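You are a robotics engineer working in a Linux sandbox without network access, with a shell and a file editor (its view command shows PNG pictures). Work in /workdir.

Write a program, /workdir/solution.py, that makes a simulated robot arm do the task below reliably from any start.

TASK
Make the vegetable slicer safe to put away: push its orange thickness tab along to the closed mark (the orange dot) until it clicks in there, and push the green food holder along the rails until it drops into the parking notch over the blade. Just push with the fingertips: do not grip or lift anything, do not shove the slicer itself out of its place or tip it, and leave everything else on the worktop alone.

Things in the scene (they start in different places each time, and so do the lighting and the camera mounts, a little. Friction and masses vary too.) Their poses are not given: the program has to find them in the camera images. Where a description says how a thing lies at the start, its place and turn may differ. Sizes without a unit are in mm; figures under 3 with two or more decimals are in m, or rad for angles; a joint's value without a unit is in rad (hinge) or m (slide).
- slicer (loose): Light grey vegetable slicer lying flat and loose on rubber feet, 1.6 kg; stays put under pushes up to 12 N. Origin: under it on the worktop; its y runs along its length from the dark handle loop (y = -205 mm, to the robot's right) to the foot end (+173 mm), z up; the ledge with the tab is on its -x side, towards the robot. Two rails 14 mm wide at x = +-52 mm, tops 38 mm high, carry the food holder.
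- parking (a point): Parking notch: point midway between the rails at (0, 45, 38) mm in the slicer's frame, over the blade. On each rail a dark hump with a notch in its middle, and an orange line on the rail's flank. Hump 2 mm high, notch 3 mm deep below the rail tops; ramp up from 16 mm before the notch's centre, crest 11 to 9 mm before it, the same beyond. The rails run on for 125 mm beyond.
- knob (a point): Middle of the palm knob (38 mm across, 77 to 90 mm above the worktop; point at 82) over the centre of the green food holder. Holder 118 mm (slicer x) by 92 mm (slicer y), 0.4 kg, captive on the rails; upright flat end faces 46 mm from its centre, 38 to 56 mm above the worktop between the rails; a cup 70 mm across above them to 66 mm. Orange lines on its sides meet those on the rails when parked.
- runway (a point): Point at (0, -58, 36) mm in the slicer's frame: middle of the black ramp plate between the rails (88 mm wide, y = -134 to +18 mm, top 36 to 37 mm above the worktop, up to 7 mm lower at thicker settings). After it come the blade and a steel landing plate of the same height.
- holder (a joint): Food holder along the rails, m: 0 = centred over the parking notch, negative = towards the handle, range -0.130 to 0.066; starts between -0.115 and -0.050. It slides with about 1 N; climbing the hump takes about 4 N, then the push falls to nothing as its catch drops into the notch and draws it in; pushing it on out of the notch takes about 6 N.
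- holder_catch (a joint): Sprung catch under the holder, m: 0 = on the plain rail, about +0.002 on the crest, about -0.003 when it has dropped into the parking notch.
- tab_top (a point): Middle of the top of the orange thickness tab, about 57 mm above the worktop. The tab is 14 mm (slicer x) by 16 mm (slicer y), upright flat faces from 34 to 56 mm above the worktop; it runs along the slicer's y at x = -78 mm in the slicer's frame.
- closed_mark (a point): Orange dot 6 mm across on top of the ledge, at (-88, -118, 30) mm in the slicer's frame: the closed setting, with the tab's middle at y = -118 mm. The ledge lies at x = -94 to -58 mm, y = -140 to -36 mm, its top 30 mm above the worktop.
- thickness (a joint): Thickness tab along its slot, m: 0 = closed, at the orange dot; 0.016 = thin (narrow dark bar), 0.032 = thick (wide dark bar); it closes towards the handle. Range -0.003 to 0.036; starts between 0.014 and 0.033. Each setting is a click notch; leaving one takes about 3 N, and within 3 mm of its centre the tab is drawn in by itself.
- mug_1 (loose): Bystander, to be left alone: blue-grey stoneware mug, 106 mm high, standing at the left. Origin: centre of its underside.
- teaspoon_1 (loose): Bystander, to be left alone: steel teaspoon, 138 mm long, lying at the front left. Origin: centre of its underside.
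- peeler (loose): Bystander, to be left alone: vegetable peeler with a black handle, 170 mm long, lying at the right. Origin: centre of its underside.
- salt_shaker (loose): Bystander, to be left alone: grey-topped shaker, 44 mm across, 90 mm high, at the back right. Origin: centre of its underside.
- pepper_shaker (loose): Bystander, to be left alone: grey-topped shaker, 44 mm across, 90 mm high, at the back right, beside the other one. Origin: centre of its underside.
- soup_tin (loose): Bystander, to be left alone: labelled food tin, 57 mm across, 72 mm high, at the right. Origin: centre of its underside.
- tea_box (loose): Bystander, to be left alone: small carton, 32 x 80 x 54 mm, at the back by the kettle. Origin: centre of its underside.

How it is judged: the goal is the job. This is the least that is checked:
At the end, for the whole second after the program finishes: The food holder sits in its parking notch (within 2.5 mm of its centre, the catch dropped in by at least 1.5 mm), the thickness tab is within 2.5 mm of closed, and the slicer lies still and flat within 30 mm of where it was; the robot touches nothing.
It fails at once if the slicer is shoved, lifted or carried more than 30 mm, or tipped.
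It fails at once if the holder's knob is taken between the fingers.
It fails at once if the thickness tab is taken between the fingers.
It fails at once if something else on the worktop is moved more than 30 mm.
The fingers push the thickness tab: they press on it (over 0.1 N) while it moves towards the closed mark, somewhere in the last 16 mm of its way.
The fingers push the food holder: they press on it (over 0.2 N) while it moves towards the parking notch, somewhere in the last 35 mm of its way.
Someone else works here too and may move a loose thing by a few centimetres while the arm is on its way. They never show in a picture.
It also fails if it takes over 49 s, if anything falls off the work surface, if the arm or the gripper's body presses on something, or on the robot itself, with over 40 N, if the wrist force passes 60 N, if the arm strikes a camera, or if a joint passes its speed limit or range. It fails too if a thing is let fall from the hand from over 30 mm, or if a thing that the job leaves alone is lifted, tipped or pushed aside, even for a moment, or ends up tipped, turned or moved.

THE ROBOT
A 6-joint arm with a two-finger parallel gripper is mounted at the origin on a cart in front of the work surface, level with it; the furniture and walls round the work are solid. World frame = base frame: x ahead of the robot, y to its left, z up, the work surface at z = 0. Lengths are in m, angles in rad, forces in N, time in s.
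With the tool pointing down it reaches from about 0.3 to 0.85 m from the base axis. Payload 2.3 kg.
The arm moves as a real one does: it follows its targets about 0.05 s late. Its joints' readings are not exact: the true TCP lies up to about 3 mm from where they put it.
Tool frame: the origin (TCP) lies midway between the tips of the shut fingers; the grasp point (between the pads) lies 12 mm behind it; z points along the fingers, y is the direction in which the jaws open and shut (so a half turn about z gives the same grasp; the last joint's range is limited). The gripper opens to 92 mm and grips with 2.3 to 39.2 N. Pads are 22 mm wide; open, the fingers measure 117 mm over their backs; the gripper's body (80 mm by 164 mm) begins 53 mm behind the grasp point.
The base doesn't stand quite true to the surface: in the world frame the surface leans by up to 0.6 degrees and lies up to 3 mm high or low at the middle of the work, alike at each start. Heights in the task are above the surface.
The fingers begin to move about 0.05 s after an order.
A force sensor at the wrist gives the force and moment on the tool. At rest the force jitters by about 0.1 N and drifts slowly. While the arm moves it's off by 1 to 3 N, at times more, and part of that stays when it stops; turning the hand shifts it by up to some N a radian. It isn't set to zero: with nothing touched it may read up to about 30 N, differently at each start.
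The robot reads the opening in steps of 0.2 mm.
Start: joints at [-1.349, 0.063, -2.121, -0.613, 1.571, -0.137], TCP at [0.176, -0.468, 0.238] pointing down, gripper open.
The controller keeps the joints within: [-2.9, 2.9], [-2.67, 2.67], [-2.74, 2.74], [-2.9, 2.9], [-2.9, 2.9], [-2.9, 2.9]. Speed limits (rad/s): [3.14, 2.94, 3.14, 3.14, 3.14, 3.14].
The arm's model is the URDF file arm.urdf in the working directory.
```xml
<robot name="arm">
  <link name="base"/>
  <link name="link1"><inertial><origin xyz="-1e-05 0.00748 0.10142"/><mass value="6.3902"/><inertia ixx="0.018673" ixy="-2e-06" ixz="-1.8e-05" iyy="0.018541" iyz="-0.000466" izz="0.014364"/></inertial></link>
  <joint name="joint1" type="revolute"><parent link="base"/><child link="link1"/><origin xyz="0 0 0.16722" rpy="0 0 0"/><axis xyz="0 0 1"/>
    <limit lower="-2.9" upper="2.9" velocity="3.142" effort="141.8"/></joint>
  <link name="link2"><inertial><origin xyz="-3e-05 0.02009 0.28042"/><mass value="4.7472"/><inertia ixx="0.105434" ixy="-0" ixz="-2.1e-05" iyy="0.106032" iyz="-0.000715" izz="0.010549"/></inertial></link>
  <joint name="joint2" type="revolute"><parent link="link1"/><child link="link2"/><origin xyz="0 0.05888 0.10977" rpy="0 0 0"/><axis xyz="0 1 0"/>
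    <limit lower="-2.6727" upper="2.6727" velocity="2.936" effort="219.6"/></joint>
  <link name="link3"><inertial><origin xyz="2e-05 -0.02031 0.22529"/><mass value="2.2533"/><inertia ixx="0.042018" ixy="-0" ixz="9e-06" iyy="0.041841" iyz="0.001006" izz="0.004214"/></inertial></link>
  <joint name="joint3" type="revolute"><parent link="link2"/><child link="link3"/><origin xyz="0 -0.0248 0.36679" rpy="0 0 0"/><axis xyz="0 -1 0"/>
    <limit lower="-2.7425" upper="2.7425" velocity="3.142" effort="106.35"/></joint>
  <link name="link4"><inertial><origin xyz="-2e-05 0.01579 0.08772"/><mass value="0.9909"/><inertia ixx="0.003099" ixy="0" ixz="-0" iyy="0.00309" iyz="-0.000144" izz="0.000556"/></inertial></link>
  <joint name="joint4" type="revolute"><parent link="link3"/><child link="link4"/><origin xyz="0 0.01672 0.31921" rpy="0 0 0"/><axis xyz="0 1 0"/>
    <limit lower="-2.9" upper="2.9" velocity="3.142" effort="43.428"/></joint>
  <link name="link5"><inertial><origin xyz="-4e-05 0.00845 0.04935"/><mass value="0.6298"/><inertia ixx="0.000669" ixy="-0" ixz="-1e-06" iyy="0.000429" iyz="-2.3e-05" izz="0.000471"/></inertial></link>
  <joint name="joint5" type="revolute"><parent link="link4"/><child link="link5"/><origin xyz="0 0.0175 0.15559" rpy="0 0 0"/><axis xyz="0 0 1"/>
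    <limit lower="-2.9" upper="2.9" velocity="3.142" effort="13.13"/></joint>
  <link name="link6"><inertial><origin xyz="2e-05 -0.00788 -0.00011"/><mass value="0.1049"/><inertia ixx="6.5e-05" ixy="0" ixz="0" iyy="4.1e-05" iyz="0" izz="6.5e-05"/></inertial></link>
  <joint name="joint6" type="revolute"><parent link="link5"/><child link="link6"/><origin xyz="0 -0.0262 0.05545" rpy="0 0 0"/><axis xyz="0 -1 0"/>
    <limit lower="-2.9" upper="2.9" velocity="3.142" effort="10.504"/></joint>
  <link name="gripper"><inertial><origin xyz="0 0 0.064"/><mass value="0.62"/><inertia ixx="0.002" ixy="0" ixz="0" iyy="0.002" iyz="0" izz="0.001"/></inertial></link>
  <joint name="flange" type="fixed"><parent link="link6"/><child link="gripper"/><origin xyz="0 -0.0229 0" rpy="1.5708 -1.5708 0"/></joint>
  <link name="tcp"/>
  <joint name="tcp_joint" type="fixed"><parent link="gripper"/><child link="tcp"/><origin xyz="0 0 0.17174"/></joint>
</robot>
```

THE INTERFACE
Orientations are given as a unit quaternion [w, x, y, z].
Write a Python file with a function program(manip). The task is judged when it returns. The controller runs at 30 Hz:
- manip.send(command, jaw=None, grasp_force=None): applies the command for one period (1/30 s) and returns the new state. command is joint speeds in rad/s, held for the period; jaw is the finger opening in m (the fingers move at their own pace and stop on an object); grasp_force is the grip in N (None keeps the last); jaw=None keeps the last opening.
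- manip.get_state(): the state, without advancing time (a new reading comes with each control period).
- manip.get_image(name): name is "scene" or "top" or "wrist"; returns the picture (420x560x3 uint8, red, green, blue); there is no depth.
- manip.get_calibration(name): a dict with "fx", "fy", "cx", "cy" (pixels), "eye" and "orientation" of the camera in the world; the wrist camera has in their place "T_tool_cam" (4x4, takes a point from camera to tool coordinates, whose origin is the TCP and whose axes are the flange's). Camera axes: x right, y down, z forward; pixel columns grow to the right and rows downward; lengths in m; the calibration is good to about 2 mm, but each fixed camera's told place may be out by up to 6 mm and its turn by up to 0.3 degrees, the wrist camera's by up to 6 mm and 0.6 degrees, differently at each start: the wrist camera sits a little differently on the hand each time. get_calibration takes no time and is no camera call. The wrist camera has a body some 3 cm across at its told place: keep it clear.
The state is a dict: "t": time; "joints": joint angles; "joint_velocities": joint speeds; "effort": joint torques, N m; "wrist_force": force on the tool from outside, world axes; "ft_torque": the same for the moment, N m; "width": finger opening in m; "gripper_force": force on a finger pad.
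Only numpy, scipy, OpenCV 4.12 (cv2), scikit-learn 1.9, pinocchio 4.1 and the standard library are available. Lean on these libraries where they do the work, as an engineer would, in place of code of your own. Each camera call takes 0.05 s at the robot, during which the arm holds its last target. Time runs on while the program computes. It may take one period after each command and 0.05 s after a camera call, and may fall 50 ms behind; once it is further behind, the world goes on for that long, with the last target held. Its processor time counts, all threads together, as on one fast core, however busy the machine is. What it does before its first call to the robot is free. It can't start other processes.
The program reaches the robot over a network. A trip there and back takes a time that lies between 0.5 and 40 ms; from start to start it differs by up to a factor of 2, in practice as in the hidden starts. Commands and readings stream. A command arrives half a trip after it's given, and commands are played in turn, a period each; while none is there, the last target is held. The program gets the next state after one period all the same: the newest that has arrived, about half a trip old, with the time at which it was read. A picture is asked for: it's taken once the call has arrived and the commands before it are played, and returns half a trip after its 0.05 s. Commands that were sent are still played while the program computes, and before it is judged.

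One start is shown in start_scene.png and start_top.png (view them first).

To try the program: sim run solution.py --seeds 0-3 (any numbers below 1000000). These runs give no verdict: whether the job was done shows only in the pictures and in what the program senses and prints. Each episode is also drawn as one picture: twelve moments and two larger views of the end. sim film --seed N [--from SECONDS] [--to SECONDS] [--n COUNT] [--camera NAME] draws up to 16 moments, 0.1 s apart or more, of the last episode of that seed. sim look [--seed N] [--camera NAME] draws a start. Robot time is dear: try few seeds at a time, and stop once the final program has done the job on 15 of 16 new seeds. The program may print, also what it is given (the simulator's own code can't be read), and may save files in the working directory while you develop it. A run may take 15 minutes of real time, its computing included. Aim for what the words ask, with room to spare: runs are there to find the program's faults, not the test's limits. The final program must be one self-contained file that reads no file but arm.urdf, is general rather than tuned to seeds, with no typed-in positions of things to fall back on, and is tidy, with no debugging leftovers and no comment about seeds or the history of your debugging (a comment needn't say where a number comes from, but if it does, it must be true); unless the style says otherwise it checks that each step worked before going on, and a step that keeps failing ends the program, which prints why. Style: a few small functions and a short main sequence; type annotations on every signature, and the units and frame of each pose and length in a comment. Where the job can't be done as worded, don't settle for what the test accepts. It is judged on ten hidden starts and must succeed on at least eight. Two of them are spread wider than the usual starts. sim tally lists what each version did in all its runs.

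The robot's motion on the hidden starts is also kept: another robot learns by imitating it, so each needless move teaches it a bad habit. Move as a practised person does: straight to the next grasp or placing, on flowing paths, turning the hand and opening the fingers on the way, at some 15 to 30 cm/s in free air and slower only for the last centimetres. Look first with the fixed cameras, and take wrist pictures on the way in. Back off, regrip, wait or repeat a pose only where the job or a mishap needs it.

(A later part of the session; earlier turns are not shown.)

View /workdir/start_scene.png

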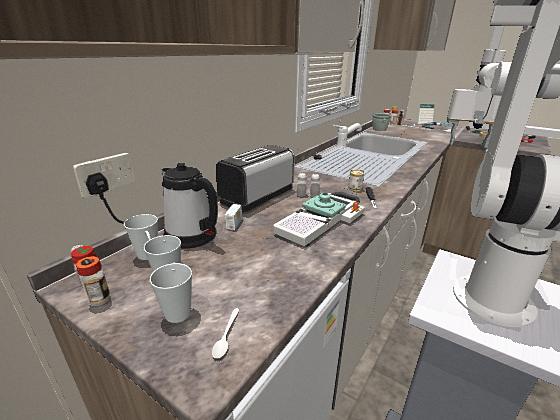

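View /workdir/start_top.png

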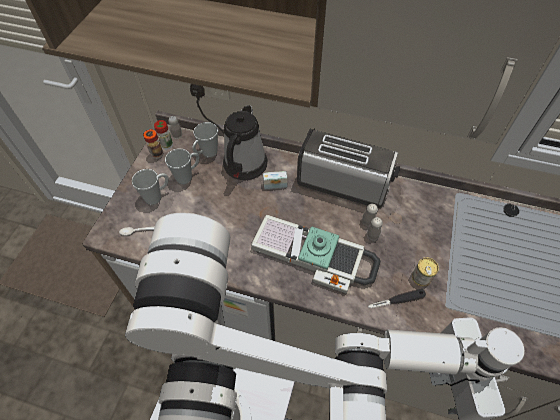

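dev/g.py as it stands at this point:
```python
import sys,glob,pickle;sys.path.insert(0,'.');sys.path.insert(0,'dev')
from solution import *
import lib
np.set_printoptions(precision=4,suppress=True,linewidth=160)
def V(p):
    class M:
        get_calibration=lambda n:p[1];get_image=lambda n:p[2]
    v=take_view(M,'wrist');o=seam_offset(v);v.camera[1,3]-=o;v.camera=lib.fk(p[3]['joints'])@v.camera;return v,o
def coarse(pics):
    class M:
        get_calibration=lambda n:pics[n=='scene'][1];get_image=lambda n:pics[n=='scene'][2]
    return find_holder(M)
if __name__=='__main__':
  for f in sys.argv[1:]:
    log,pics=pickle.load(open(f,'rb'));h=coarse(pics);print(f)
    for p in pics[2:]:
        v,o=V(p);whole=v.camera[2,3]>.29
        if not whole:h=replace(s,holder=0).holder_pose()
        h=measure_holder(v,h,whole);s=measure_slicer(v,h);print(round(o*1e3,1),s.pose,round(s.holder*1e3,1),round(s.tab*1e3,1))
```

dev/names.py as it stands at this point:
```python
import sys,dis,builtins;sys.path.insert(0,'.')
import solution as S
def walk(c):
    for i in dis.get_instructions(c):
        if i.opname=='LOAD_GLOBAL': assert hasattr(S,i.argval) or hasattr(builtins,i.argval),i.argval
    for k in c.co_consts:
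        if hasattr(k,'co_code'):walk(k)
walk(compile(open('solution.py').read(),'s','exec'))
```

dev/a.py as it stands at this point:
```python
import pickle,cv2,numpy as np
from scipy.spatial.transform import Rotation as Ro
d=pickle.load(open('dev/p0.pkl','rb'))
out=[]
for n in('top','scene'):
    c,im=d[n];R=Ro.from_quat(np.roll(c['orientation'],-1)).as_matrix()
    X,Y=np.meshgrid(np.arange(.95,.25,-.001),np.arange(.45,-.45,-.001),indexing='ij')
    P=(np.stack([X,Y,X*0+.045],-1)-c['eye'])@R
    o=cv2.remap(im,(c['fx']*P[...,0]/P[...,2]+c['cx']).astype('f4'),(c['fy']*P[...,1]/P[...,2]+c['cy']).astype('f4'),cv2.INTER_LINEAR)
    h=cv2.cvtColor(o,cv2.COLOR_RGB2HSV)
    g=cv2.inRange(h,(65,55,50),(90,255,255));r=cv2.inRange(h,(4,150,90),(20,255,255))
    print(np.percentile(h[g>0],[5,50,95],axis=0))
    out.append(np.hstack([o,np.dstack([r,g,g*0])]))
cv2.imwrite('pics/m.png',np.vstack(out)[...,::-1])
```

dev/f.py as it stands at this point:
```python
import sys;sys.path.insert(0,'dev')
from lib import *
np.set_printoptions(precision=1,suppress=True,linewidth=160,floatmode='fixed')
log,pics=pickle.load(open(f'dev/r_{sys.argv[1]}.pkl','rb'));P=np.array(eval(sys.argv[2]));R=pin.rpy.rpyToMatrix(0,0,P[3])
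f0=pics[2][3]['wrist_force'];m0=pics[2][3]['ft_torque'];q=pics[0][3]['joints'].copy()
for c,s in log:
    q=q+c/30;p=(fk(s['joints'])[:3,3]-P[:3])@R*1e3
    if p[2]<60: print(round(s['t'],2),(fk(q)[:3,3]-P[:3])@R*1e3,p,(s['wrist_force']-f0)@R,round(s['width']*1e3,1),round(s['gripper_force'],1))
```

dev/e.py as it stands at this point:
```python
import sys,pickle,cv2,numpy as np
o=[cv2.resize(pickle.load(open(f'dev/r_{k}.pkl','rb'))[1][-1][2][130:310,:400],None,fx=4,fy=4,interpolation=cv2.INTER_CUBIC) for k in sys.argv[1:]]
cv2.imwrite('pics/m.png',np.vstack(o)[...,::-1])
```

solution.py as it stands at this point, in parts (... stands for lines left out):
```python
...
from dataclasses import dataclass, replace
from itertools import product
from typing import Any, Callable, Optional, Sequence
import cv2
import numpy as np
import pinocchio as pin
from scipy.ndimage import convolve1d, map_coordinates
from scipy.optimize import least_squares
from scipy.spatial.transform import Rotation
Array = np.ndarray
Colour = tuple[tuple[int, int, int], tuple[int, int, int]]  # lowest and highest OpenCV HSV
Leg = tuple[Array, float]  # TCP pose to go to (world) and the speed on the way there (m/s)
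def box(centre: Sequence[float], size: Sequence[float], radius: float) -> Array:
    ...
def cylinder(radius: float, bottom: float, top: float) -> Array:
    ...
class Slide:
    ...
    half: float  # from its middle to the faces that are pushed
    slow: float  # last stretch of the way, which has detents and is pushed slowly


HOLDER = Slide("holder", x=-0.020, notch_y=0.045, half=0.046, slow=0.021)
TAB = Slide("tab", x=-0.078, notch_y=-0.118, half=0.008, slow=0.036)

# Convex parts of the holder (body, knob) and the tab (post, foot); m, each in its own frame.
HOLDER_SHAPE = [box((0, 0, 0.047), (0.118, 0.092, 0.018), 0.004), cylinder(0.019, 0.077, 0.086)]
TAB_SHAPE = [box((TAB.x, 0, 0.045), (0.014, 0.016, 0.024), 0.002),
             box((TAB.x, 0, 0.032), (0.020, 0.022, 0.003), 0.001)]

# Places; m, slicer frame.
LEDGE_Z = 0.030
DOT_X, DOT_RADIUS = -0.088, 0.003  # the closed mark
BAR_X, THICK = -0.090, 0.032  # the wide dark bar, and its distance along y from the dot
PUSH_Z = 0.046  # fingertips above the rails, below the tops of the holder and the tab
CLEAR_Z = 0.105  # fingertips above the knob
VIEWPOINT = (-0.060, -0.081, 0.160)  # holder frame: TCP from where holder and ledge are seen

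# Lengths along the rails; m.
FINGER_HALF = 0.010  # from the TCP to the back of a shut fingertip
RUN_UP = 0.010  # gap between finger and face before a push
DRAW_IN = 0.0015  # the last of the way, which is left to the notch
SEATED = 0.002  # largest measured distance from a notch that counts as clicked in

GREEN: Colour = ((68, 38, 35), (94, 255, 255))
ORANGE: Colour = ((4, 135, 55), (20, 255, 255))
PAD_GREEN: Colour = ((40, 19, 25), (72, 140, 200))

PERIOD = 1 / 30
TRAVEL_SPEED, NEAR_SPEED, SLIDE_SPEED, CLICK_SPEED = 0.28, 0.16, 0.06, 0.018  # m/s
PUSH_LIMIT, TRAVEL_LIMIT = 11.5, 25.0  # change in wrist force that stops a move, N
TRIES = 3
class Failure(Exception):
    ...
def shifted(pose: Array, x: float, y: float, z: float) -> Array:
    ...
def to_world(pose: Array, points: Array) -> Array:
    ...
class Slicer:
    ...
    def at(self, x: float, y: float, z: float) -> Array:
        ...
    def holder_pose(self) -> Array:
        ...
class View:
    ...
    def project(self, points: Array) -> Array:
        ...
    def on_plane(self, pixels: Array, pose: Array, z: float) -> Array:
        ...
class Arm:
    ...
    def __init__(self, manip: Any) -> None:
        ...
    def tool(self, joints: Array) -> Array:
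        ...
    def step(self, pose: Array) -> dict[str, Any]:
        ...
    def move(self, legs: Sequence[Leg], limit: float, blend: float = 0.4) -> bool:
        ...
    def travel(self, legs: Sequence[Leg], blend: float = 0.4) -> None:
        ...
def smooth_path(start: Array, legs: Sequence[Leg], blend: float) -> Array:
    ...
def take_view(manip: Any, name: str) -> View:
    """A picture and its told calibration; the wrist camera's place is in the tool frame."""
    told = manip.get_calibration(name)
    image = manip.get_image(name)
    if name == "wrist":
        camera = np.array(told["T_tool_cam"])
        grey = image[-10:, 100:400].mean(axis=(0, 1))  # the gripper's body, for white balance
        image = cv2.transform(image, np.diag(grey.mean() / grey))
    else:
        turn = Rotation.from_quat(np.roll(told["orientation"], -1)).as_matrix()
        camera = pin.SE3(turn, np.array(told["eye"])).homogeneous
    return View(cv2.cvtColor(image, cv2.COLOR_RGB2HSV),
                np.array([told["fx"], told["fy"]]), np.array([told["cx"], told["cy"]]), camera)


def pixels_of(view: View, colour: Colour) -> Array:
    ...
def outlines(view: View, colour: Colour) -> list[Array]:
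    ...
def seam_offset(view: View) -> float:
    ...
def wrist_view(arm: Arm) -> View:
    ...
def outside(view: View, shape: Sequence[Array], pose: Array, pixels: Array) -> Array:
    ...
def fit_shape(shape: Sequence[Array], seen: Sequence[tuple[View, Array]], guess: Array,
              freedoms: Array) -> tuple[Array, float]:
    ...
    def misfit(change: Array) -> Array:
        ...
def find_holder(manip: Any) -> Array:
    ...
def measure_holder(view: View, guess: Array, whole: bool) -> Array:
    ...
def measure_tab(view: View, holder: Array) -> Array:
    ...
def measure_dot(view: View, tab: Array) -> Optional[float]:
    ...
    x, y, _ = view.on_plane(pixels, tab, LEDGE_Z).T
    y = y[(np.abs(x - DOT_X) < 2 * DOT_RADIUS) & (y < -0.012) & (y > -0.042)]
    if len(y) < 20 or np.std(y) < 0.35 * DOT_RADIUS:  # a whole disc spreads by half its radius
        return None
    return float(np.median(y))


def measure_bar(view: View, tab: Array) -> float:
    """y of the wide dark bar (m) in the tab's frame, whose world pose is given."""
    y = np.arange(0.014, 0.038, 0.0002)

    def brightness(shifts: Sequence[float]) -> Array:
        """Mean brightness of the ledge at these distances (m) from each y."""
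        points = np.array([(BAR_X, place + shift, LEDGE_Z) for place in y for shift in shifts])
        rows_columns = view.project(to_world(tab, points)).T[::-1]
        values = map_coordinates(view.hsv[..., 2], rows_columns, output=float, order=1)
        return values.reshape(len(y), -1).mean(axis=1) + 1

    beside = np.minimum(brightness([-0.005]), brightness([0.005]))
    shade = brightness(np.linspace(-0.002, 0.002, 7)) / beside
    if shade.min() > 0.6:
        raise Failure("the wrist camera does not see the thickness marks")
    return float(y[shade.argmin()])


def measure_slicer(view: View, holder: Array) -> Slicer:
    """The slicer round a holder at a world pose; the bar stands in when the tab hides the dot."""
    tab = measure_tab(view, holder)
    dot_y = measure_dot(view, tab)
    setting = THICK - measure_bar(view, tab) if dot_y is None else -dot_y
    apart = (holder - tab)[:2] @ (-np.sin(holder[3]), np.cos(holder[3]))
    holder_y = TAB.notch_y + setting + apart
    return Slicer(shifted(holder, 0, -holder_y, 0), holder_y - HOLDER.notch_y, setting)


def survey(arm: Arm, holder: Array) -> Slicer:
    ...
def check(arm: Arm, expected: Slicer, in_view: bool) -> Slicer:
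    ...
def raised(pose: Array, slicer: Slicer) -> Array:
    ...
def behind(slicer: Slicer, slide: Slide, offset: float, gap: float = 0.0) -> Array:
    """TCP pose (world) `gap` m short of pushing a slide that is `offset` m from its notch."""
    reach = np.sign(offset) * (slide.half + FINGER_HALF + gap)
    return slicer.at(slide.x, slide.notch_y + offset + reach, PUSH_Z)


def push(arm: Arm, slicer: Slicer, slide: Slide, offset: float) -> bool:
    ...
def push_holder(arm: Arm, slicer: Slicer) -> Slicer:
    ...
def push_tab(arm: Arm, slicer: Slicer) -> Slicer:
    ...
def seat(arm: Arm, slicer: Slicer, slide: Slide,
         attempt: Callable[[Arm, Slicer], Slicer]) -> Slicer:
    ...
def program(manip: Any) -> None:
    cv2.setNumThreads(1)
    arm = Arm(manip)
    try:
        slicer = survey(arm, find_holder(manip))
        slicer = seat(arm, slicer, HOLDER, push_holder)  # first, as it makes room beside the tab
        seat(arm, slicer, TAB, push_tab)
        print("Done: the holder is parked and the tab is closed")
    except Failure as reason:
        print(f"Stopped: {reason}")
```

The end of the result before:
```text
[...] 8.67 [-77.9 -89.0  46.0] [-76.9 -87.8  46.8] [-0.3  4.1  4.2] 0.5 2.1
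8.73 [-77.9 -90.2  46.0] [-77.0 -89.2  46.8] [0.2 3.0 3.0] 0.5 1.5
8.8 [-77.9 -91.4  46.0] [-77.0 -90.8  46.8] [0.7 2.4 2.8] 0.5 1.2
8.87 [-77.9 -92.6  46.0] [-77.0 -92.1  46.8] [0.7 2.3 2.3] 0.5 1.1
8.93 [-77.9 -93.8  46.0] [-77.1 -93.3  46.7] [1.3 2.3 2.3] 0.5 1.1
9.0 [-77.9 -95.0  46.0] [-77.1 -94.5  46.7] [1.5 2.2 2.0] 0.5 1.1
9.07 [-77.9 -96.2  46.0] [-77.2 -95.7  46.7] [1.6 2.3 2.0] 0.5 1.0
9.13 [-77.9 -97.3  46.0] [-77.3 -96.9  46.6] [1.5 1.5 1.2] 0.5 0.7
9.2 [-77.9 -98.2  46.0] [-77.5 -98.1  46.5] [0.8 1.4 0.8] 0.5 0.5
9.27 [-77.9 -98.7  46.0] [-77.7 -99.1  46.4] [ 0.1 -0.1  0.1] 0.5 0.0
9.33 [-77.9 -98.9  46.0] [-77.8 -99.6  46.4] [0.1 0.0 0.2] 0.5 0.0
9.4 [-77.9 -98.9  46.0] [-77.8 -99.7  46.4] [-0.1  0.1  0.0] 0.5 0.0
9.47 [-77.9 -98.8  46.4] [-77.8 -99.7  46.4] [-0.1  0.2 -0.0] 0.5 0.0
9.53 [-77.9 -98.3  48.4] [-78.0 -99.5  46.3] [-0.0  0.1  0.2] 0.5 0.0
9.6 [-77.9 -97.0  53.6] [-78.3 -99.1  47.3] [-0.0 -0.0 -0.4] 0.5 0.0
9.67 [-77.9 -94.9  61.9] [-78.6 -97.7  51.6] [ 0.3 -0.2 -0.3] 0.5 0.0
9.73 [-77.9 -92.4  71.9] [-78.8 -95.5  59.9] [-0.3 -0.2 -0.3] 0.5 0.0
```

```bash
cd /workdir; python3 - <<'E'
s=open('solution.py').read()
a='''    return slicer.at(slide.x, slide.notch_y + offset + reach, PUSH_Z)
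'''
assert a in s
s=s.replace(a,'''    # The worktop's measured level and its nominal one (z = 0) are about equally uncertain.
    return slicer.at(slide.x, slide.notch_y + offset + reach, PUSH_Z - slicer.pose[2] / 2)
''')
open('solution.py','w').write(s)
E
cat solution.py dev/wrap.py > dev/t.py && sim run dev/t.py --seeds 5-10 | grep -v drawn
```

```text
seed 5: ran (11.68 s)
  peaks (forces smoothed over 0.04 s; joint_speed as a share of its limit): {'wrist_N': 8.66, 'joint_speed': 0.18}
  printed:
      [coarse] [ 0.5805 -0.1343  0.     -0.2227]
      [m] [ 0.6003 -0.0676 -0.0053 -0.222 ] -111.3 21.4 holder at [ 0.5857 -0.1322]
      [m] [ 0.5994 -0.069  -0.0053 -0.2261] 1.9 22.1 holder at [ 0.6099 -0.0233]
    The holder is +1.9 mm from its notch
      [m] [ 0.5998 -0.0674 -0.0053 -0.2193] -1.0 -0.2 holder at [ 0.6093 -0.0245]
    The tab is -0.2 mm from its notch
    Done: the holder is parked and the tab is closed
      log 20795
seed 6: ran (11.1 s)
  peaks (forces smoothed over 0.04 s; joint_speed as a share of its limit): {'wrist_N': 7.84, 'joint_speed': 0.25}
  printed:
      [coarse] [ 0.5229  0.0143  0.     -0.0593]
      [m] [ 0.518   0.019   0.0029 -0.0669] -49.8 26.6 holder at [0.5177 0.0142]
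      [m] [ 0.5181  0.0184  0.0029 -0.0691] 1.8 26.7 holder at [0.5213 0.0651]
    The holder is +1.8 mm from its notch
      [m] [ 0.5177  0.0198  0.0029 -0.0673] -0.6 -0.4 holder at [0.5207 0.0641]
    The tab is -0.4 mm from its notch
    Done: the holder is parked and the tab is closed
      log 30683
seed 7: ran (12.48 s)
  peaks (forces smoothed over 0.04 s; joint_speed as a share of its limit): {'wrist_N': 9.47, 'joint_speed': 0.22}
  printed:
      [coarse] [ 0.5425  0.1099  0.     -0.0009]
      [m] [ 0.5384  0.1565 -0.0001  0.0031] -94.8 32.2 holder at [0.5385 0.1067]
      [m] [ 0.5398  0.1564 -0.0001  0.005 ] 1.4 32.9 holder at [0.5396 0.2029]
    The holder is +1.4 mm from its notch
      [m] [ 0.5387  0.157  -0.0001  0.0066] -1.2 -0.0 holder at [0.5384 0.2009]
    The tab is -0.0 mm from its notch
    Done: the holder is parked and the tab is closed
      log 86442
seed 8: ran (11.27 s)
  peaks (forces smoothed over 0.04 s; joint_speed as a share of its limit): {'wrist_N': 7.58, 'joint_speed': 0.25}
  printed:
      [coarse] [0.5062 0.0912 0.     0.2808]
      [m] [ 0.4966  0.1043 -0.0009  0.2635] -58.5 21.2 holder at [0.5001 0.0913]
      [m] [ 0.497   0.1042 -0.0009  0.2592] 1.5 22.3 holder at [0.4851 0.1491]
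    The holder is +1.5 mm from its notch
      [m] [ 0.496   0.1044 -0.0009  0.2592] -1.0 -0.2 holder at [0.4847 0.1469]
    The tab is -0.2 mm from its notch
    Done: the holder is parked and the tab is closed
      log 87697
seed 9: ran (11.84 s)
  peaks (forces smoothed over 0.04 s; joint_speed as a share of its limit): {'wrist_N': 7.5, 'joint_speed': 0.26}
  printed:
      [coarse] [ 0.4997 -0.0177  0.      0.1813]
      [m] [ 0.4898 -0.0109  0.      0.1887] -54.4 16.2 holder at [ 0.4915 -0.0202]
      [m] [ 0.4889 -0.0109  0.      0.188 ] 0.9 16.6 holder at [0.4803 0.0342]
    The holder is +0.9 mm from its notch
    Looking from above: the wrist camera does not see the thickness marks
      [m] [ 0.4897 -0.0114 -0.0006  0.1884] 0.7 -0.4 holder at [0.4811 0.0335]
    The tab is -0.4 mm from its notch
    Done: the holder is parked and the tab is closed
      log 87028
seed 10: ran (11.72 s)
  peaks (forces smoothed over 0.04 s; joint_speed as a share of its limit): {'wrist_N': 7.58, 'joint_speed': 0.25}
  printed:
      [coarse] [ 0.5031 -0.0429  0.      0.1977]
      [m] [ 0.4878  0.004  -0.003   0.2038] -93.8 26.7 holder at [ 0.4977 -0.0438]
      [m] [ 0.4888  0.0023 -0.003   0.197 ] 0.6 27.3 holder at [0.4798 0.047 ]
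    The holder is +0.6 mm from its notch
      [m] [ 0.4879  0.0037 -0.003   0.2017] -1.7 0.4 holder at [0.4793 0.0461]
    The tab is +0.4 mm from its notch
    Done: the holder is parked and the tab is closed
      log 7882
6 run
```

```bash
cd /workdir; cat > dev/h.py <<'E'
from g import *
cols=[]
for k in sys.argv[1:]:
    log,pics=pickle.load(open(f'dev/r_{k}.pkl','rb'));h=coarse(pics);rows=[]
    for p in pics[2:5]:
        v,o=V(p);whole=v.camera[2,3]>.29
        if not whole:h=replace(s,holder=0).holder_pose()
        h=measure_holder(v,h,whole);t=measure_tab(v,h)
        try:s=measure_slicer(v,h)
        except Failure as e:print(e)
        z=cv2.resize(p[2],None,fx=2,fy=2);G=(np.mgrid[:840,:1120][::-1].reshape(2,-1).T-.5)/2
        for sh,q in [(HOLDER_SHAPE,h),(TAB_SHAPE,t)]:z[np.abs(outside(v,sh,q,G)).reshape(840,1120)<.27]=(0,0,255)
        for a in outlines(v,GREEN)[0]:z[a[1]*2,a[0]*2]=(255,0,0)
        for a in v.project(to_world(t,np.array([(BAR_X,y,.03) for y in np.arange(.009,.043,.001)]))):z[int(a[1]*2+1),int(a[0]*2+1)]=(255,255,0)
        rows.append(z[:620,:850])
    cols.append(np.vstack(rows))
cv2.imwrite('pics/m.png',np.hstack(cols)[...,::-1])
E
python3 dev/h.py 20795 87028
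```

View /workdir/pics/m.png

```text
the wrist camera does not see the thickness marks
```

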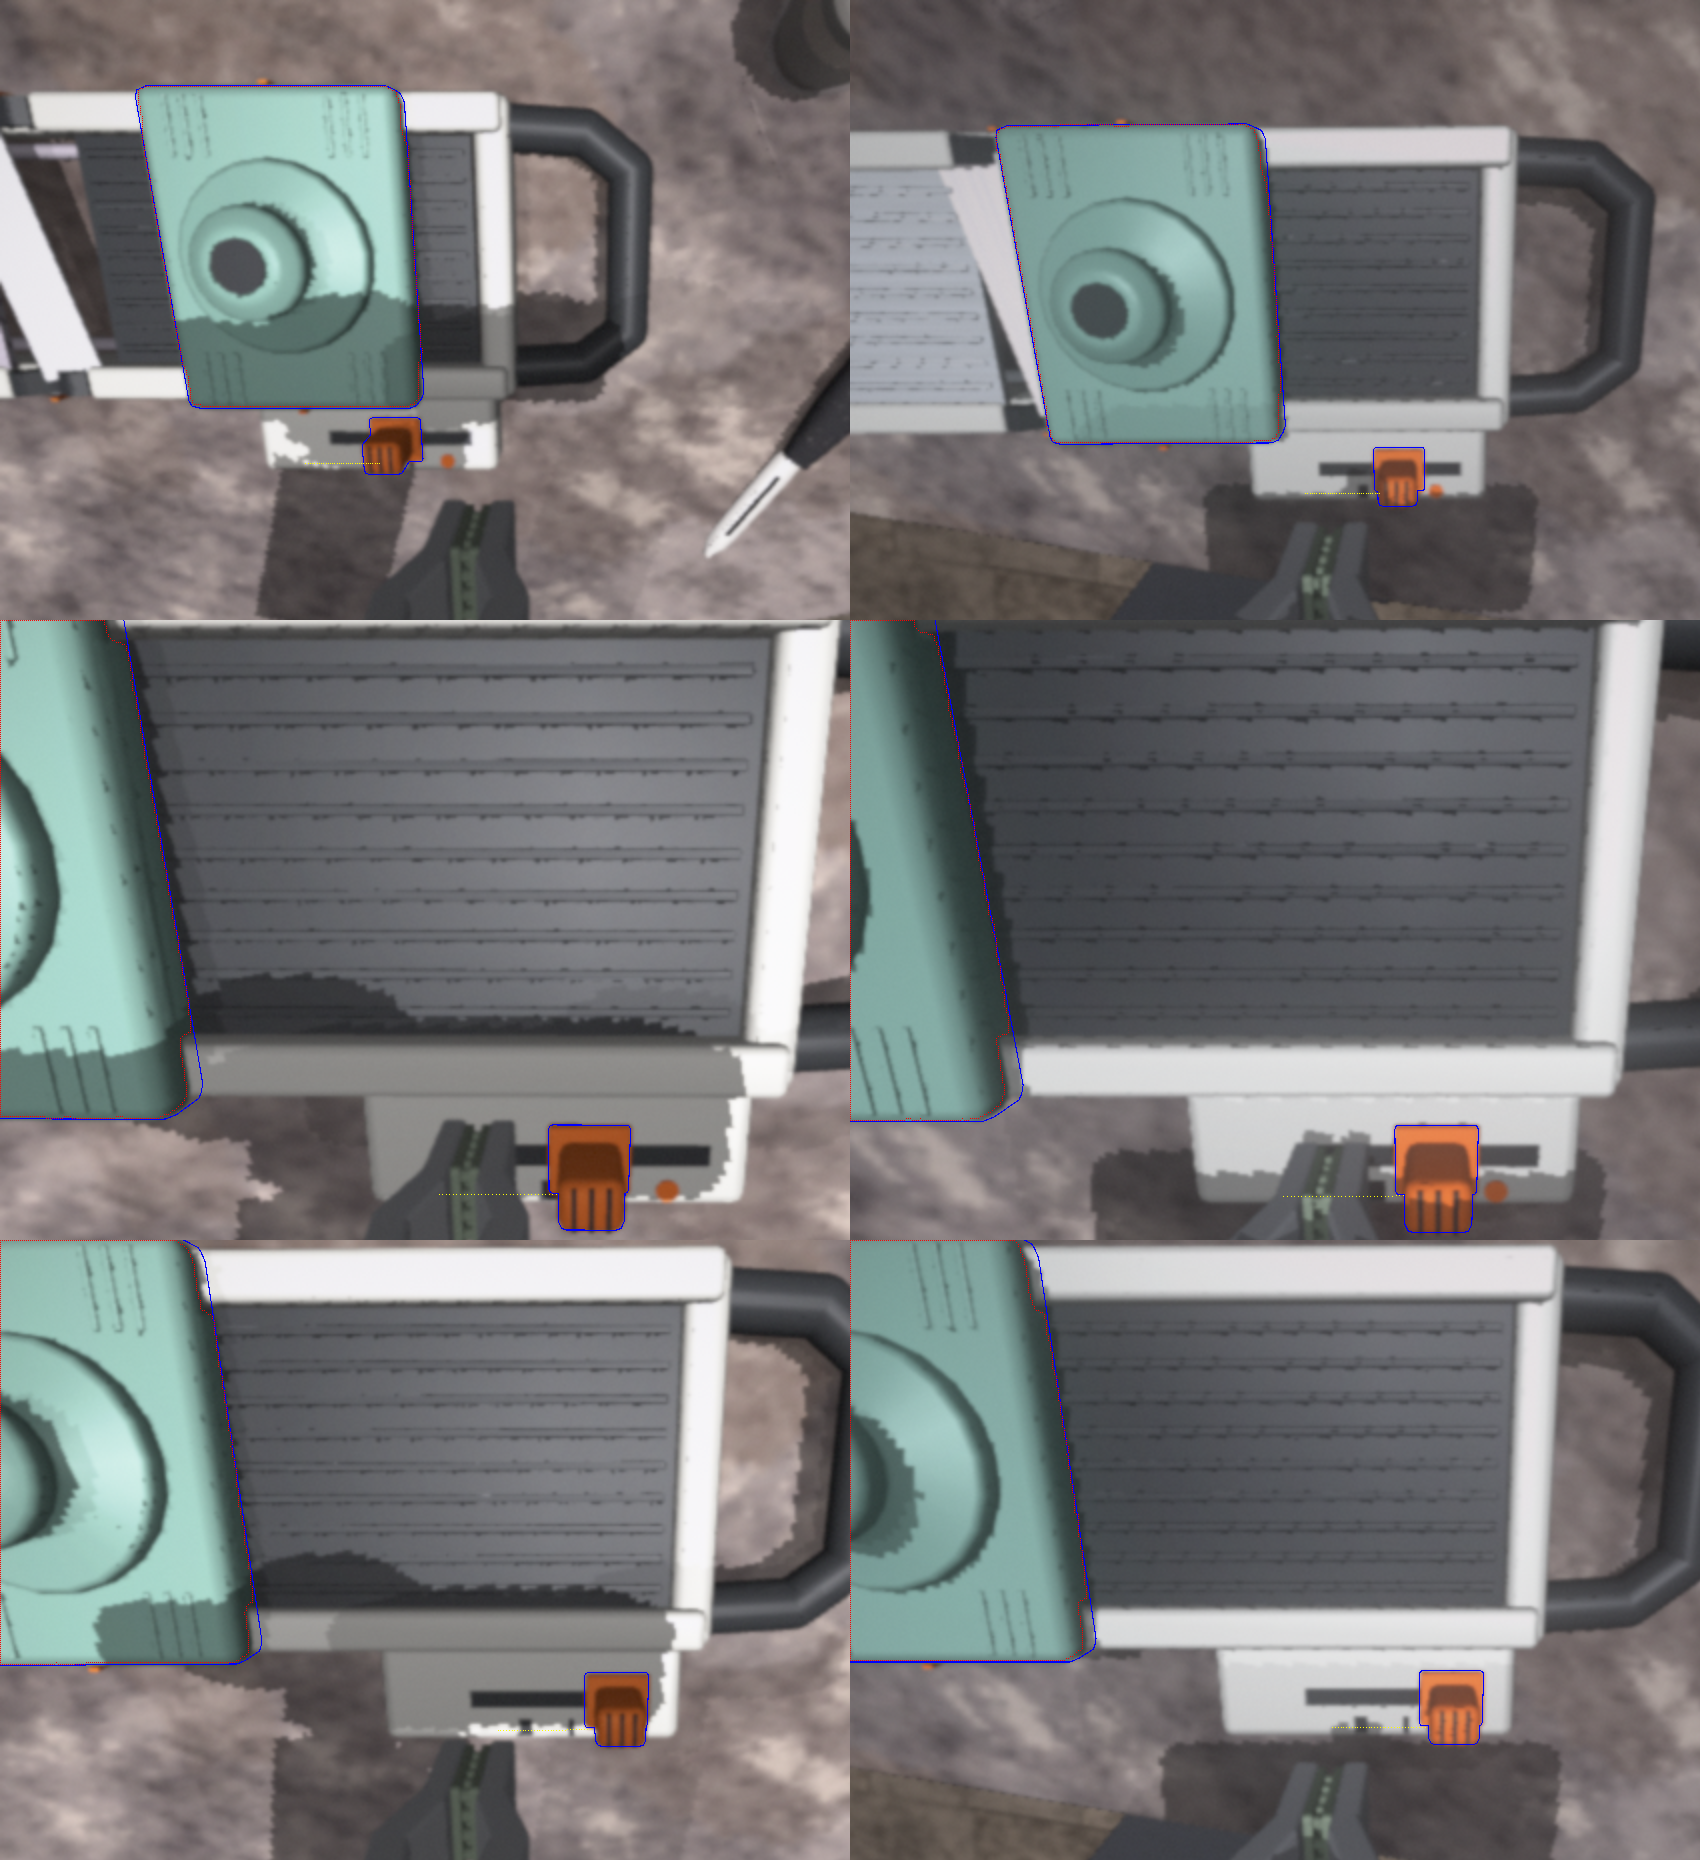

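```bash
cd /workdir; cat > dev/i.py <<'E'
from g import *
import solution as S
def slot(view,tab):
    y=np.arange(0.013,0.065,0.0002)
    def b(x):
        p=np.c_[y*0+x,y,y*0+LEDGE_Z];return map_coordinates(view.hsv[...,2],view.project(to_world(tab,p)).T[::-1],output=float,order=1)+1
    sh=b(TAB.x)/np.minimum(b(TAB.x-.0055),b(TAB.x+.0055));d=np.median(sh[:50])
    return y[np.argmin(np.cumsum(np.sign(sh-(1+d)/2)))],d
data=[]
for f in sorted(glob.glob('dev/r_*.pkl')):
    log,pics=pickle.load(open(f,'rb'));h=coarse(pics)
    for p in pics[2:]:
        v,o=V(p);whole=v.camera[2,3]>.29
        if not whole:h=replace(s,holder=0).holder_pose()
        h=measure_holder(v,h,whole);t=measure_tab(v,h);d=measure_dot(v,t)
        try:s=measure_slicer(v,h)
        except Failure:pass
        e,dk=slot(v,t)
        i=[k for k,l in enumerate(log) if l[1]['t']<p[3]['t']][-1]
        zs=[lib.fk(l[1]['joints'])[2,3]-lib.fk(p[3]['joints'])[2,3] for l in log[i-2:i+3]]
        print(f[-9:],round(o*1e3,1),round(v.camera[2,3],3),'slot',round(e*1e3,1),round(dk,2),None if d is None else round((e-d)*1e3,1),np.round(np.array(zs)*1e3,1),round(p[3]['t']-log[i][1]['t'],3))
        ol=outlines(v,GREEN)[0];ol=ol[(ol>1).all(1)][::5];data.append((v,h,ol,whole))
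def shape(a):return [box((0,0,(a[0]+.056)/2),(a[3],.092,.056-a[0]),a[1]),box((0,0,.044),(.086,a[4],.012),a[2]),HOLDER_SHAPE[1]]
D=[d for d in data if d[0].camera[2,3]>.22]
def res(x):
    sh=shape([*x[:3],.118,.092]);return np.concatenate([outside(v,sh,h+x[3+4*i:7+4*i],ol)+.5 for i,(v,h,ol,w) in enumerate(D)])
r=least_squares(res,np.r_[.041,.004,.002,np.zeros(4*len(D))],x_scale=.001,loss='soft_l1',max_nfev=20);print(r.x[:3],r.fun.std());print(np.c_[r.x[3:].reshape(-1,4),[d[3] for d in D]])
E
python3 dev/i.py
```

```text
20795.pkl 1.8 0.312 slot 29.8 0.34 51.2 [-0.2 -0.2 -0.1 -0.  -0. ] 0.083
20795.pkl 1.8 0.196 slot 20.4 0.33 42.5 [-0.8 -0.7 -0.4  0.  -0. ] 0.083
20795.pkl 1.8 0.251 slot 50.8 0.33 None [4.8 3.9 2.8] 0.083
30683.pkl 1.3 0.312 slot 25.0 0.33 51.6 [-0.   0.  -0.   0.1  0.1] 0.083
30683.pkl 1.2 0.199 slot 19.2 0.33 45.9 [-0.8 -0.6 -0.4  0.1  0.1] 0.083
30683.pkl 1.3 0.259 slot 50.8 0.33 None [4.7 3.9 2.7] 0.075
_3387.pkl 1.0 0.312 slot 34.6 0.38 50.8 [0.  0.  0.  0.  0.1] 0.075
_3387.pkl 0.9 0.192 slot 20.0 0.39 36.4 [-0.1 -0.  -0.   0.   0.1] 0.067
_3387.pkl 0.9 0.25 slot 50.6 0.41 None [4.8 3.8 2.4] 0.067
48039.pkl -4.3 0.312 slot 28.8 0.33 51.0 [-0. -0. -0. -0. -0.] 0.083
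48039.pkl -4.3 0.31 slot 29.0 0.5 51.5 [ 3.2  2.2  1.3 -0.  -0. ] 0.083
48039.pkl -4.3 0.309 slot 28.6 0.63 51.2 [ 3.3  2.3  1.4 -0.2 -0.2] 0.083
48039.pkl -4.3 0.255 slot 50.2 0.54 None [4.  3.6 2.7] 0.083
_7882.pkl -3.2 0.312 slot 26.8 0.33 53.5 [-0.1  0.  -0.   0.   0.1] 0.083
_7882.pkl -3.2 0.196 slot 21.2 0.32 48.5 [-0.4 -0.3 -0.2  0.1  0.1] 0.092
_7882.pkl -3.2 0.253 slot 50.4 0.31 None [4.8 4.4 3.3] 0.083
86442.pkl -1.9 0.312 slot 19.6 0.58 51.8 [-0.1 -0.1 -0.   0.   0.1] 0.083
86442.pkl -1.9 0.198 slot 19.4 0.34 52.3 [-1.2 -0.9 -0.6  0.2  0.2] 0.075
86442.pkl -1.9 0.256 slot 50.8 0.33 None [4.6 3.8 2.7] 0.083
87028.pkl 2.4 0.312 slot 35.6 0.63 51.8 [-0.  -0.  -0.   0.1  0.1] 0.075
87028.pkl 2.2 0.198 slot 18.4 0.64 35.0 [-0.1 -0.1 -0.1  0.   0.1] 0.067
87028.pkl 2.3 0.255 slot 50.8 0.42 None [ 4.9  3.9  2.6 -0.7 -1.1] 0.067
87028.pkl 2.4 0.311 slot 51.4 0.41 None [1.5 0.9 0.4] 0.067
87697.pkl -2.4 0.312 slot 29.6 0.5 50.8 [-0.1 -0.  -0.   0.   0.1] 0.083
87697.pkl -2.3 0.197 slot 18.4 0.45 40.7 [-0.5 -0.4 -0.3  0.1  0.1] 0.083
87697.pkl -2.3 0.255 slot 51.2 0.32 None [5.  4.4 3.1] 0.083
95655.pkl 1.8 0.312 slot 18.2 0.76 50.7 [-0.  -0.   0.   0.   0.1] 0.075
95655.pkl 1.8 0.312 slot 19.0 0.41 51.3 [ 3.   2.   1.1 -0.  -0.1] 0.075
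95655.pkl 1.8 0.311 slot 19.0 0.41 51.2 [ 3.   2.   1.1 -0.  -0. ] 0.075
95655.pkl 1.8 0.257 slot 51.0 0.33 None [4.4 3.7 2.6] 0.083
[0.0433 0.0048 0.0027] 2.0832580273379864
[[-0.0001 -0.0003  0.0011 -0.001   1.    ]
 [-0.0002  0.0006 -0.0002 -0.0041  0.    ]
 [ 0.      0.      0.0008  0.0003  1.    ]
 [ 0.      0.      0.0009 -0.0012  0.    ]
 [ 0.0001 -0.0001  0.0009 -0.0028  1.    ]
 [-0.0013  0.0008 -0.0017 -0.0027  0.    ]
 [ 0.0001 -0.0001  0.0006 -0.0014  1.    ]
 [ 0.      0.      0.0007 -0.0003  1.    ]
 [ 0.      0.      0.0007  0.0005  1.    ]
 [-0.0006  0.0009 -0.0009 -0.0007  0.    ]
 [ 0.0001 -0.0002  0.0011 -0.0013  1.    ]
 [-0.0009  0.001  -0.0015 -0.0036  0.    ]
 [-0.     -0.0002  0.001   0.0005  1.    ]
 [-0.0035  0.0048 -0.0106 -0.002   0.    ]
 [-0.      0.      0.0006  0.0002  1.    ]
 [-0.0006  0.0008 -0.0007 -0.0008  0.    ]
 [ 0.     -0.0001  0.0008  0.0004  1.    ]
 [-0.     -0.      0.0008 -0.0013  1.    ]
 [-0.0006  0.0007 -0.0008 -0.0021  0.    ]
 [ 0.      0.0001  0.0006 -0.0015  1.    ]
 [ 0.      0.      0.0007  0.0008  1.    ]
 [ 0.      0.      0.0007 -0.0001  1.    ]
 [-0.0077  0.0113 -0.0255 -0.0061  0.    ]]
```

```bash
cd /workdir; python3 - <<'E'
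s=open('solution.py').read()
def R(a,b):
    global s
    assert a in s,a
    s=s.replace(a,b)
a=s.index('def measure_bar');b=s.index('def measure_slicer')
s=s[:a]+'''def measure_slot(view: View, tab: Array) -> float:
    """y of the slot's end (m) in the frame of a nearly closed tab, whose world pose is given."""
    y = np.arange(0.020, 0.065, 0.0002)

    def brightness(x: float) -> Array:
        """Brightness of the ledge along the line at x (m, tab frame)."""
        points = np.c_[np.full_like(y, x), y, np.full_like(y, LEDGE_Z)]
        rows_columns = view.project(to_world(tab, points)).T[::-1]
        return map_coordinates(view.hsv[..., 2], rows_columns, output=float, order=1) + 1

    shade = 2 * brightness(TAB.x) / (brightness(TAB.x - 0.0055) + brightness(TAB.x + 0.0055))
    slot_shade = np.median(shade[y < 0.035])
    end = y[np.argmin(np.cumsum(np.sign(shade - np.sqrt(slot_shade))))]
    if slot_shade > 0.75 or not -0.005 < SLOT_END - end < 0.015:
        raise Failure("the wrist camera sees neither the closed mark nor the tab over it")
    return float(end)


'''+s[b:]
R("THICK - measure_bar","SLOT_END - measure_slot")
R("the bar stands in when the tab hides the dot","the slot stands in if the tab hides the dot")
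R("BAR_X, THICK = -0.090, 0.032  # the wide dark bar, and its distance along y from the dot","SLOT_END = 0.051  # along y from the closed mark to the far end of the tab's dark slot")
R("(body, knob)","(body, skirt, knob)")
R("HOLDER_SHAPE = [box((0, 0, 0.047), (0.118, 0.092, 0.018), 0.004), cylinder","HOLDER_SHAPE = [box((0, 0, 0.0495), (0.118, 0.092, 0.013), 0.0045),\n                box((0, 0, 0.044), (0.086, 0.092, 0.012), 0.003), cylinder")
R("; m, each in its own frame","; m, in their frames")
open('solution.py','w').write(s)
E
python3 dev/names.py; python3 dev/g.py dev/r_*.pkl
```

```text
dev/r_20795.pkl
1.8 [ 0.6003 -0.0677 -0.0046 -0.2224] -111.3 21.4
1.8 [ 0.5996 -0.069  -0.0046 -0.2268] 2.0 22.0
1.8 [ 0.5996 -0.0681 -0.0046 -0.2215] -0.2 0.4
dev/r_30683.pkl
1.3 [ 0.518   0.019   0.0033 -0.0668] -49.8 26.5
1.2 [ 0.5181  0.0185  0.0033 -0.0691] 1.9 26.7
1.3 [ 0.5176  0.0191  0.0033 -0.0678] 0.4 0.4
dev/r_3387.pkl
1.0 [ 0.4907  0.133  -0.0047  0.5052] -92.2 16.1
0.9 [ 0.4918  0.1328 -0.0047  0.4989] 0.6 16.4
0.9 [ 0.491   0.1329 -0.0047  0.4988] -0.7 0.6
dev/r_48039.pkl
-4.3 [0.557  0.1732 0.0013 0.1252] -94.7 22.1
-4.3 [0.5571 0.1721 0.0001 0.1231] -16.6 22.5
-4.3 [ 0.557   0.1721 -0.0001  0.1205] 0.7 22.6
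-4.3 [ 0.557   0.1727 -0.0001  0.1208] -0.0 0.6
dev/r_7882.pkl
-3.2 [ 0.4879  0.0038 -0.0024  0.2029] -93.7 26.7
-3.2 [ 0.4888  0.0024 -0.0024  0.1973] 0.6 27.2
-3.2 [ 0.488   0.003  -0.0024  0.1991] -0.8 1.0
dev/r_86442.pkl
-1.9 [0.5384 0.1565 0.0005 0.003 ] -94.9 32.2
-1.9 [0.5399 0.1566 0.0005 0.0058] 1.3 32.7
-1.9 [0.5386 0.1565 0.0005 0.0047] -0.6 0.4
dev/r_87028.pkl
2.4 [ 0.4897 -0.0109  0.0004  0.1889] -54.4 16.2
2.2 [ 0.489  -0.0111  0.0004  0.1848] 1.4 16.6
2.3 [ 0.4889 -0.0103  0.0004  0.1876] -0.4 0.4
2.4 [ 0.4897 -0.0117 -0.0002  0.1884] 1.0 0.0
dev/r_87697.pkl
-2.4 [ 0.4966  0.1042 -0.0006  0.2632] -58.3 21.2
-2.3 [ 0.497   0.1041 -0.0006  0.2576] 1.8 22.2
-2.3 [ 0.496   0.1039 -0.0006  0.2579] -0.3 0.2
dev/r_95655.pkl
1.8 [ 0.5371 -0.0713  0.0029 -0.0359] -62.6 32.4
1.8 [ 0.5367 -0.0705  0.0018 -0.045 ] -17.2 32.2
1.8 [ 0.5368 -0.0703  0.002  -0.0438] -0.2 32.1
1.8 [ 0.5367 -0.0703  0.002  -0.0442] -0.7 0.4
```

```bash
cd /workdir; python3 - <<'E'
s=open('solution.py').read()
def R(a,b):
    global s
    assert a in s,a
    s=s.replace(a,b)
R("SEATED = 0.002  # largest measured distance from a notch that counts as clicked in","SEATED = 0.003  # a part this near its notch is drawn in, so it counts as clicked in")
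R("grey = image[-10:, 100:400].mean(axis=(0, 1))  # the gripper's body, for white balance","grey = np.median(image[-6:, 100:400], axis=(0, 1))  # the gripper's body, for white balance")
R('''        seat(arm, slicer, TAB, push_tab)
''','''        slicer = seat(arm, slicer, TAB, push_tab)
        if abs(slicer.holder) > SEATED:
            raise Failure("the holder is no longer in its notch")
''')
open('solution.py','w').write(s)
E
python3 dev/names.py; cat solution.py dev/wrap.py - > dev/t2.py <<'E'
def find_holder(m):
    h=_fh(m);d=(.04,.015,0,.12) if h[3]>.2 else (-.035,-.03,0,-.12)
    print('  [coarse]',h,d);return h+d
E
sim run dev/t2.py --seeds 2-3
```

```text
seed 2: ran (11.83 s, 0.05 s of it while the program computed)
  peaks (forces smoothed over 0.04 s; joint_speed as a share of its limit): {'wrist_N': 10.01, 'joint_speed': 0.22}
  printed:
      [coarse] [ 0.5486  0.0559  0.     -0.001 ] (-0.035, -0.03, 0, -0.12)
      [m] [ 0.5373  0.0835 -0.003   0.01  ] -75.6 28.0 holder at [0.5376 0.0529]
      [m] [ 0.5368  0.0823 -0.003   0.0037] 2.5 28.9 holder at [0.5366 0.1298]
    The holder is +2.5 mm from its notch
      [m] [ 0.5361  0.0826 -0.003   0.0043] 0.2 0.4 holder at [0.5359 0.1278]
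    The tab is +0.4 mm from its notch
    Done: the holder is parked and the tab is closed
      log 15182
seed 3: ran (12.92 s)
  peaks (forces smoothed over 0.04 s; joint_speed as a share of its limit): {'wrist_N': 7.63, 'joint_speed': 0.26}
  printed:
      [coarse] [ 0.5011 -0.0534  0.      0.3242] (0.04, 0.015, 0, 0.12)
    Looking again: the wrist camera sees neither the closed mark nor the tab over it
      [m] [0.4791 0.0098 0.0023 0.3177] -108.9 22.4 holder at [ 0.4991 -0.0509]
      [m] [0.48   0.009  0.0023 0.3146] 0.7 22.6 holder at [0.4659 0.0525]
    The holder is +0.7 mm from its notch
      [m] [0.4791 0.0094 0.0023 0.3128] -0.5 0.6 holder at [0.4654 0.0517]
    The tab is +0.6 mm from its notch
    Done: the holder is parked and the tab is closed
      log 24430
seed 2 drawn, picture: /workdir/pics/film_20_2.png
seed 3 drawn, picture: /workdir/pics/film_20_3.png
2 run
```

```bash
cd /workdir; cat > dev/j.py <<'E'
from g import *
for f in sorted(glob.glob('dev/r_*.pkl')):
    log,pics=pickle.load(open(f,'rb'));p=pics[3];c=p[1];g=cv2.GaussianBlur(p[2].astype('f4').mean(2),(0,0),1)
    xs=np.arange(5,480);d=np.abs(np.diff(g,axis=0))[368:405,xs];r=np.median(d.argmax(0));w=(d**3)*(np.abs(np.arange(37)-r)<6)[:,None];y=(w*np.arange(37)[:,None]).sum(0)/w.sum(0)+368.5
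    u=(xs-c['cx'])/c['fx'];v=(y-c['cy'])/c['fx'];a=least_squares(lambda a:(np.polyval(a,u)-v)*342,[0,0,.5],loss='soft_l1',f_scale=.3).x
    F=np.array([s['wrist_force']-pics[2][3]['wrist_force'] for _,s in log if s['t']>pics[2][3]['t']])
    print(f,c['fx'],'k1',round(a[0]/a[2],4),'Fh',np.linalg.norm(F[:,:2],axis=1).max().round(1),'Fz',np.abs(F[:,2]).max().round(1))
E
python3 dev/j.py; python3 dev/f.py 15182 0.5373,0.0835,-0.003,0.01 | sed -n 42,85p
```

```text
dev/r_15182.pkl 342.4939884679929 k1 -0.0052 Fh 9.5 Fz 5.0
dev/r_20795.pkl 342.4939884679929 k1 0.0088 Fh 8.5 Fz 4.8
dev/r_24430.pkl 342.4939884679929 k1 -0.0127 Fh 7.6 Fz 4.3
dev/r_30683.pkl 342.4939884679929 k1 -0.0091 Fh 8.5 Fz 4.6
dev/r_3387.pkl 342.4939884679929 k1 0.0075 Fh 7.9 Fz 5.1
dev/r_48039.pkl 342.4939884679929 k1 0.0077 Fh 14.5 Fz 5.7
dev/r_7882.pkl 342.4939884679929 k1 0.0058 Fh 7.8 Fz 4.2
dev/r_86442.pkl 342.4939884679929 k1 -0.0036 Fh 9.0 Fz 4.3
dev/r_87028.pkl 342.4939884679929 k1 -0.0034 Fh 7.8 Fz 5.0
dev/r_87697.pkl 342.4939884679929 k1 -0.0047 Fh 7.9 Fz 3.8
dev/r_95655.pkl 342.4939884679929 k1 0.0028 Fh 10.2 Fz 6.0
5.38 [-20.0 -29.9  47.5] [-19.8 -31.1  48.6] [-2.5 -3.0 -0.6] 0.5 1.8
5.42 [-20.0 -29.3  47.5] [-19.7 -30.2  48.5] [-3.7 -2.7  0.9] 0.5 1.7
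5.45 [-20.0 -28.7  47.5] [-19.7 -29.4  48.5] [-3.3 -2.8  1.2] 0.5 1.6
5.48 [-20.0 -28.1  47.5] [-19.6 -28.8  48.5] [-3.5 -2.4  1.2] 0.5 1.6
5.52 [-20.0 -27.5  47.5] [-19.6 -28.3  48.5] [-3.7 -2.7  1.6] 0.5 1.5
5.55 [-20.0 -26.9  47.5] [-19.5 -27.8  48.4] [-3.3 -2.8  1.2] 0.5 1.5
5.58 [-20.0 -26.3  47.5] [-19.5 -27.2  48.4] [-3.6 -2.4  1.6] 0.5 1.5
5.62 [-20.0 -25.7  47.5] [-19.4 -26.7  48.4] [-2.9 -2.3  1.2] 0.5 1.3
5.65 [-20.0 -25.1  47.5] [-19.4 -26.1  48.4] [-3.7 -3.0  1.5] 0.5 1.8
5.68 [-20.0 -24.5  47.5] [-19.3 -25.6  48.3] [-4.8 -4.8  3.2] 0.5 2.5
5.72 [-20.0 -23.9  47.5] [-19.4 -25.2  48.3] [-5.5 -5.6  4.2] 0.5 2.9
5.75 [-20.0 -23.3  47.5] [-19.3 -24.8  48.4] [-5.7 -6.5  4.3] 0.5 3.3
5.78 [-20.0 -22.7  47.5] [-19.4 -24.4  48.4] [-5.7 -6.6  4.4] 0.5 3.5
5.82 [-20.0 -22.1  47.5] [-19.4 -23.9  48.4] [-5.5 -7.0  3.9] 0.5 3.8
5.85 [-20.0 -21.5  47.5] [-19.4 -23.4  48.4] [-5.8 -7.6  4.1] 0.5 3.8
5.88 [-20.0 -20.9  47.5] [-19.4 -22.9  48.4] [-5.4 -7.4  4.0] 0.5 3.6
5.92 [-20.0 -20.3  47.5] [-19.4 -22.2  48.4] [-5.5 -6.0  3.9] 0.5 3.2
5.95 [-20.0 -19.7  47.5] [-19.4 -21.6  48.4] [-5.3 -4.9  3.4] 0.5 2.6
5.98 [-20.0 -19.1  47.5] [-19.4 -20.9  48.3] [-5.8 -6.6  4.2] 0.5 3.6
6.02 [-20.0 -18.5  47.5] [-19.4 -20.4  48.4] [-6.0 -6.9  4.3] 0.5 3.6
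6.05 [-20.0 -17.9  47.5] [-19.4 -19.7  48.4] [-4.5 -4.5  2.9] 0.5 2.1
6.08 [-20.0 -17.3  47.5] [-19.3 -18.6  48.4] [-3.1 -3.0  0.7] 0.5 1.6
6.12 [-20.0 -16.7  47.5] [-19.3 -17.9  48.3] [-3.3 -3.0  1.3] 0.5 1.7
6.15 [-20.0 -16.1  47.5] [-19.3 -17.1  48.3] [-1.5 -0.8  0.3] 0.5 0.7
6.18 [-20.0 -15.5  47.5] [-19.2 -16.2  48.4] [-0.6  0.0 -0.3] 0.5 0.3
6.22 [-20.0 -14.9  47.5] [-19.1 -15.4  48.4] [ 0.1  0.2 -0.0] 0.5 0.0
6.25 [-20.0 -14.3  47.5] [-18.9 -14.7  48.5] [ 0.1 -0.1 -0.1] 0.5 0.0
6.28 [-20.0 -13.8  47.5] [-18.8 -14.1  48.6] [ 0.0  0.1 -0.2] 0.5 0.0
6.32 [-20.0 -13.4  47.5] [-18.8 -13.5  48.5] [ 0.1  0.1 -0.1] 0.5 0.0
6.35 [-20.0 -13.0  47.5] [-18.9 -13.0  48.5] [ 0.1  0.5 -0.0] 0.5 0.0
6.38 [-20.0 -12.8  47.5] [-19.0 -12.6  48.4] [-0.0  0.2 -0.2] 0.5 0.0
6.42 [-20.0 -12.6  47.5] [-19.0 -12.3  48.4] [ 0.1  0.2 -0.2] 0.5 0.0
6.45 [-20.0 -12.5  47.5] [-19.1 -12.1  48.3] [-0.0  0.2  0.1] 0.5 0.0
6.48 [-20.0 -12.5  47.5] [-19.1 -12.1  48.3] [-0.0  0.2 -0.1] 0.5 0.0
6.52 [-20.0 -12.5  47.5] [-19.2 -12.1  48.3] [-0.2  0.1 -0.1] 0.5 0.0
6.55 [-20.1 -12.5  47.5] [-19.2 -12.1  48.3] [ 0.1  0.2 -0.2] 0.5 0.0
6.58 [-20.3 -12.7  47.5] [-19.2 -12.1  48.3] [ 0.0  0.1 -0.2] 0.5 0.0
6.62 [-20.8 -13.2  47.5] [-19.2 -12.1  48.3] [-0.1  0.1 -0.1] 0.5 0.0
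6.65 [-21.9 -14.1  47.5] [-19.2 -12.2  48.3] [ 0.1  0.2 -0.1] 0.5 0.0
6.68 [-23.6 -15.5  47.5] [-19.6 -12.4  48.1] [ 0.1  0.6 -0.6] 0.5 0.0
6.72 [-25.9 -17.6  47.5] [-20.3 -13.2  48.1] [ 1.0  0.9 -0.6] 0.5 0.0
6.75 [-28.9 -20.1  47.5] [-21.7 -14.6  48.1] [ 1.2  1.0 -0.1] 0.5 0.0
6.78 [-32.4 -23.1  47.5] [-24.0 -16.7  48.2] [ 1.0  0.8 -0.3] 0.5 0.0
6.82 [-36.3 -26.4  47.5] [-27.3 -19.5  48.1] [1.6 1.0 0.5] 0.5 0.0
```

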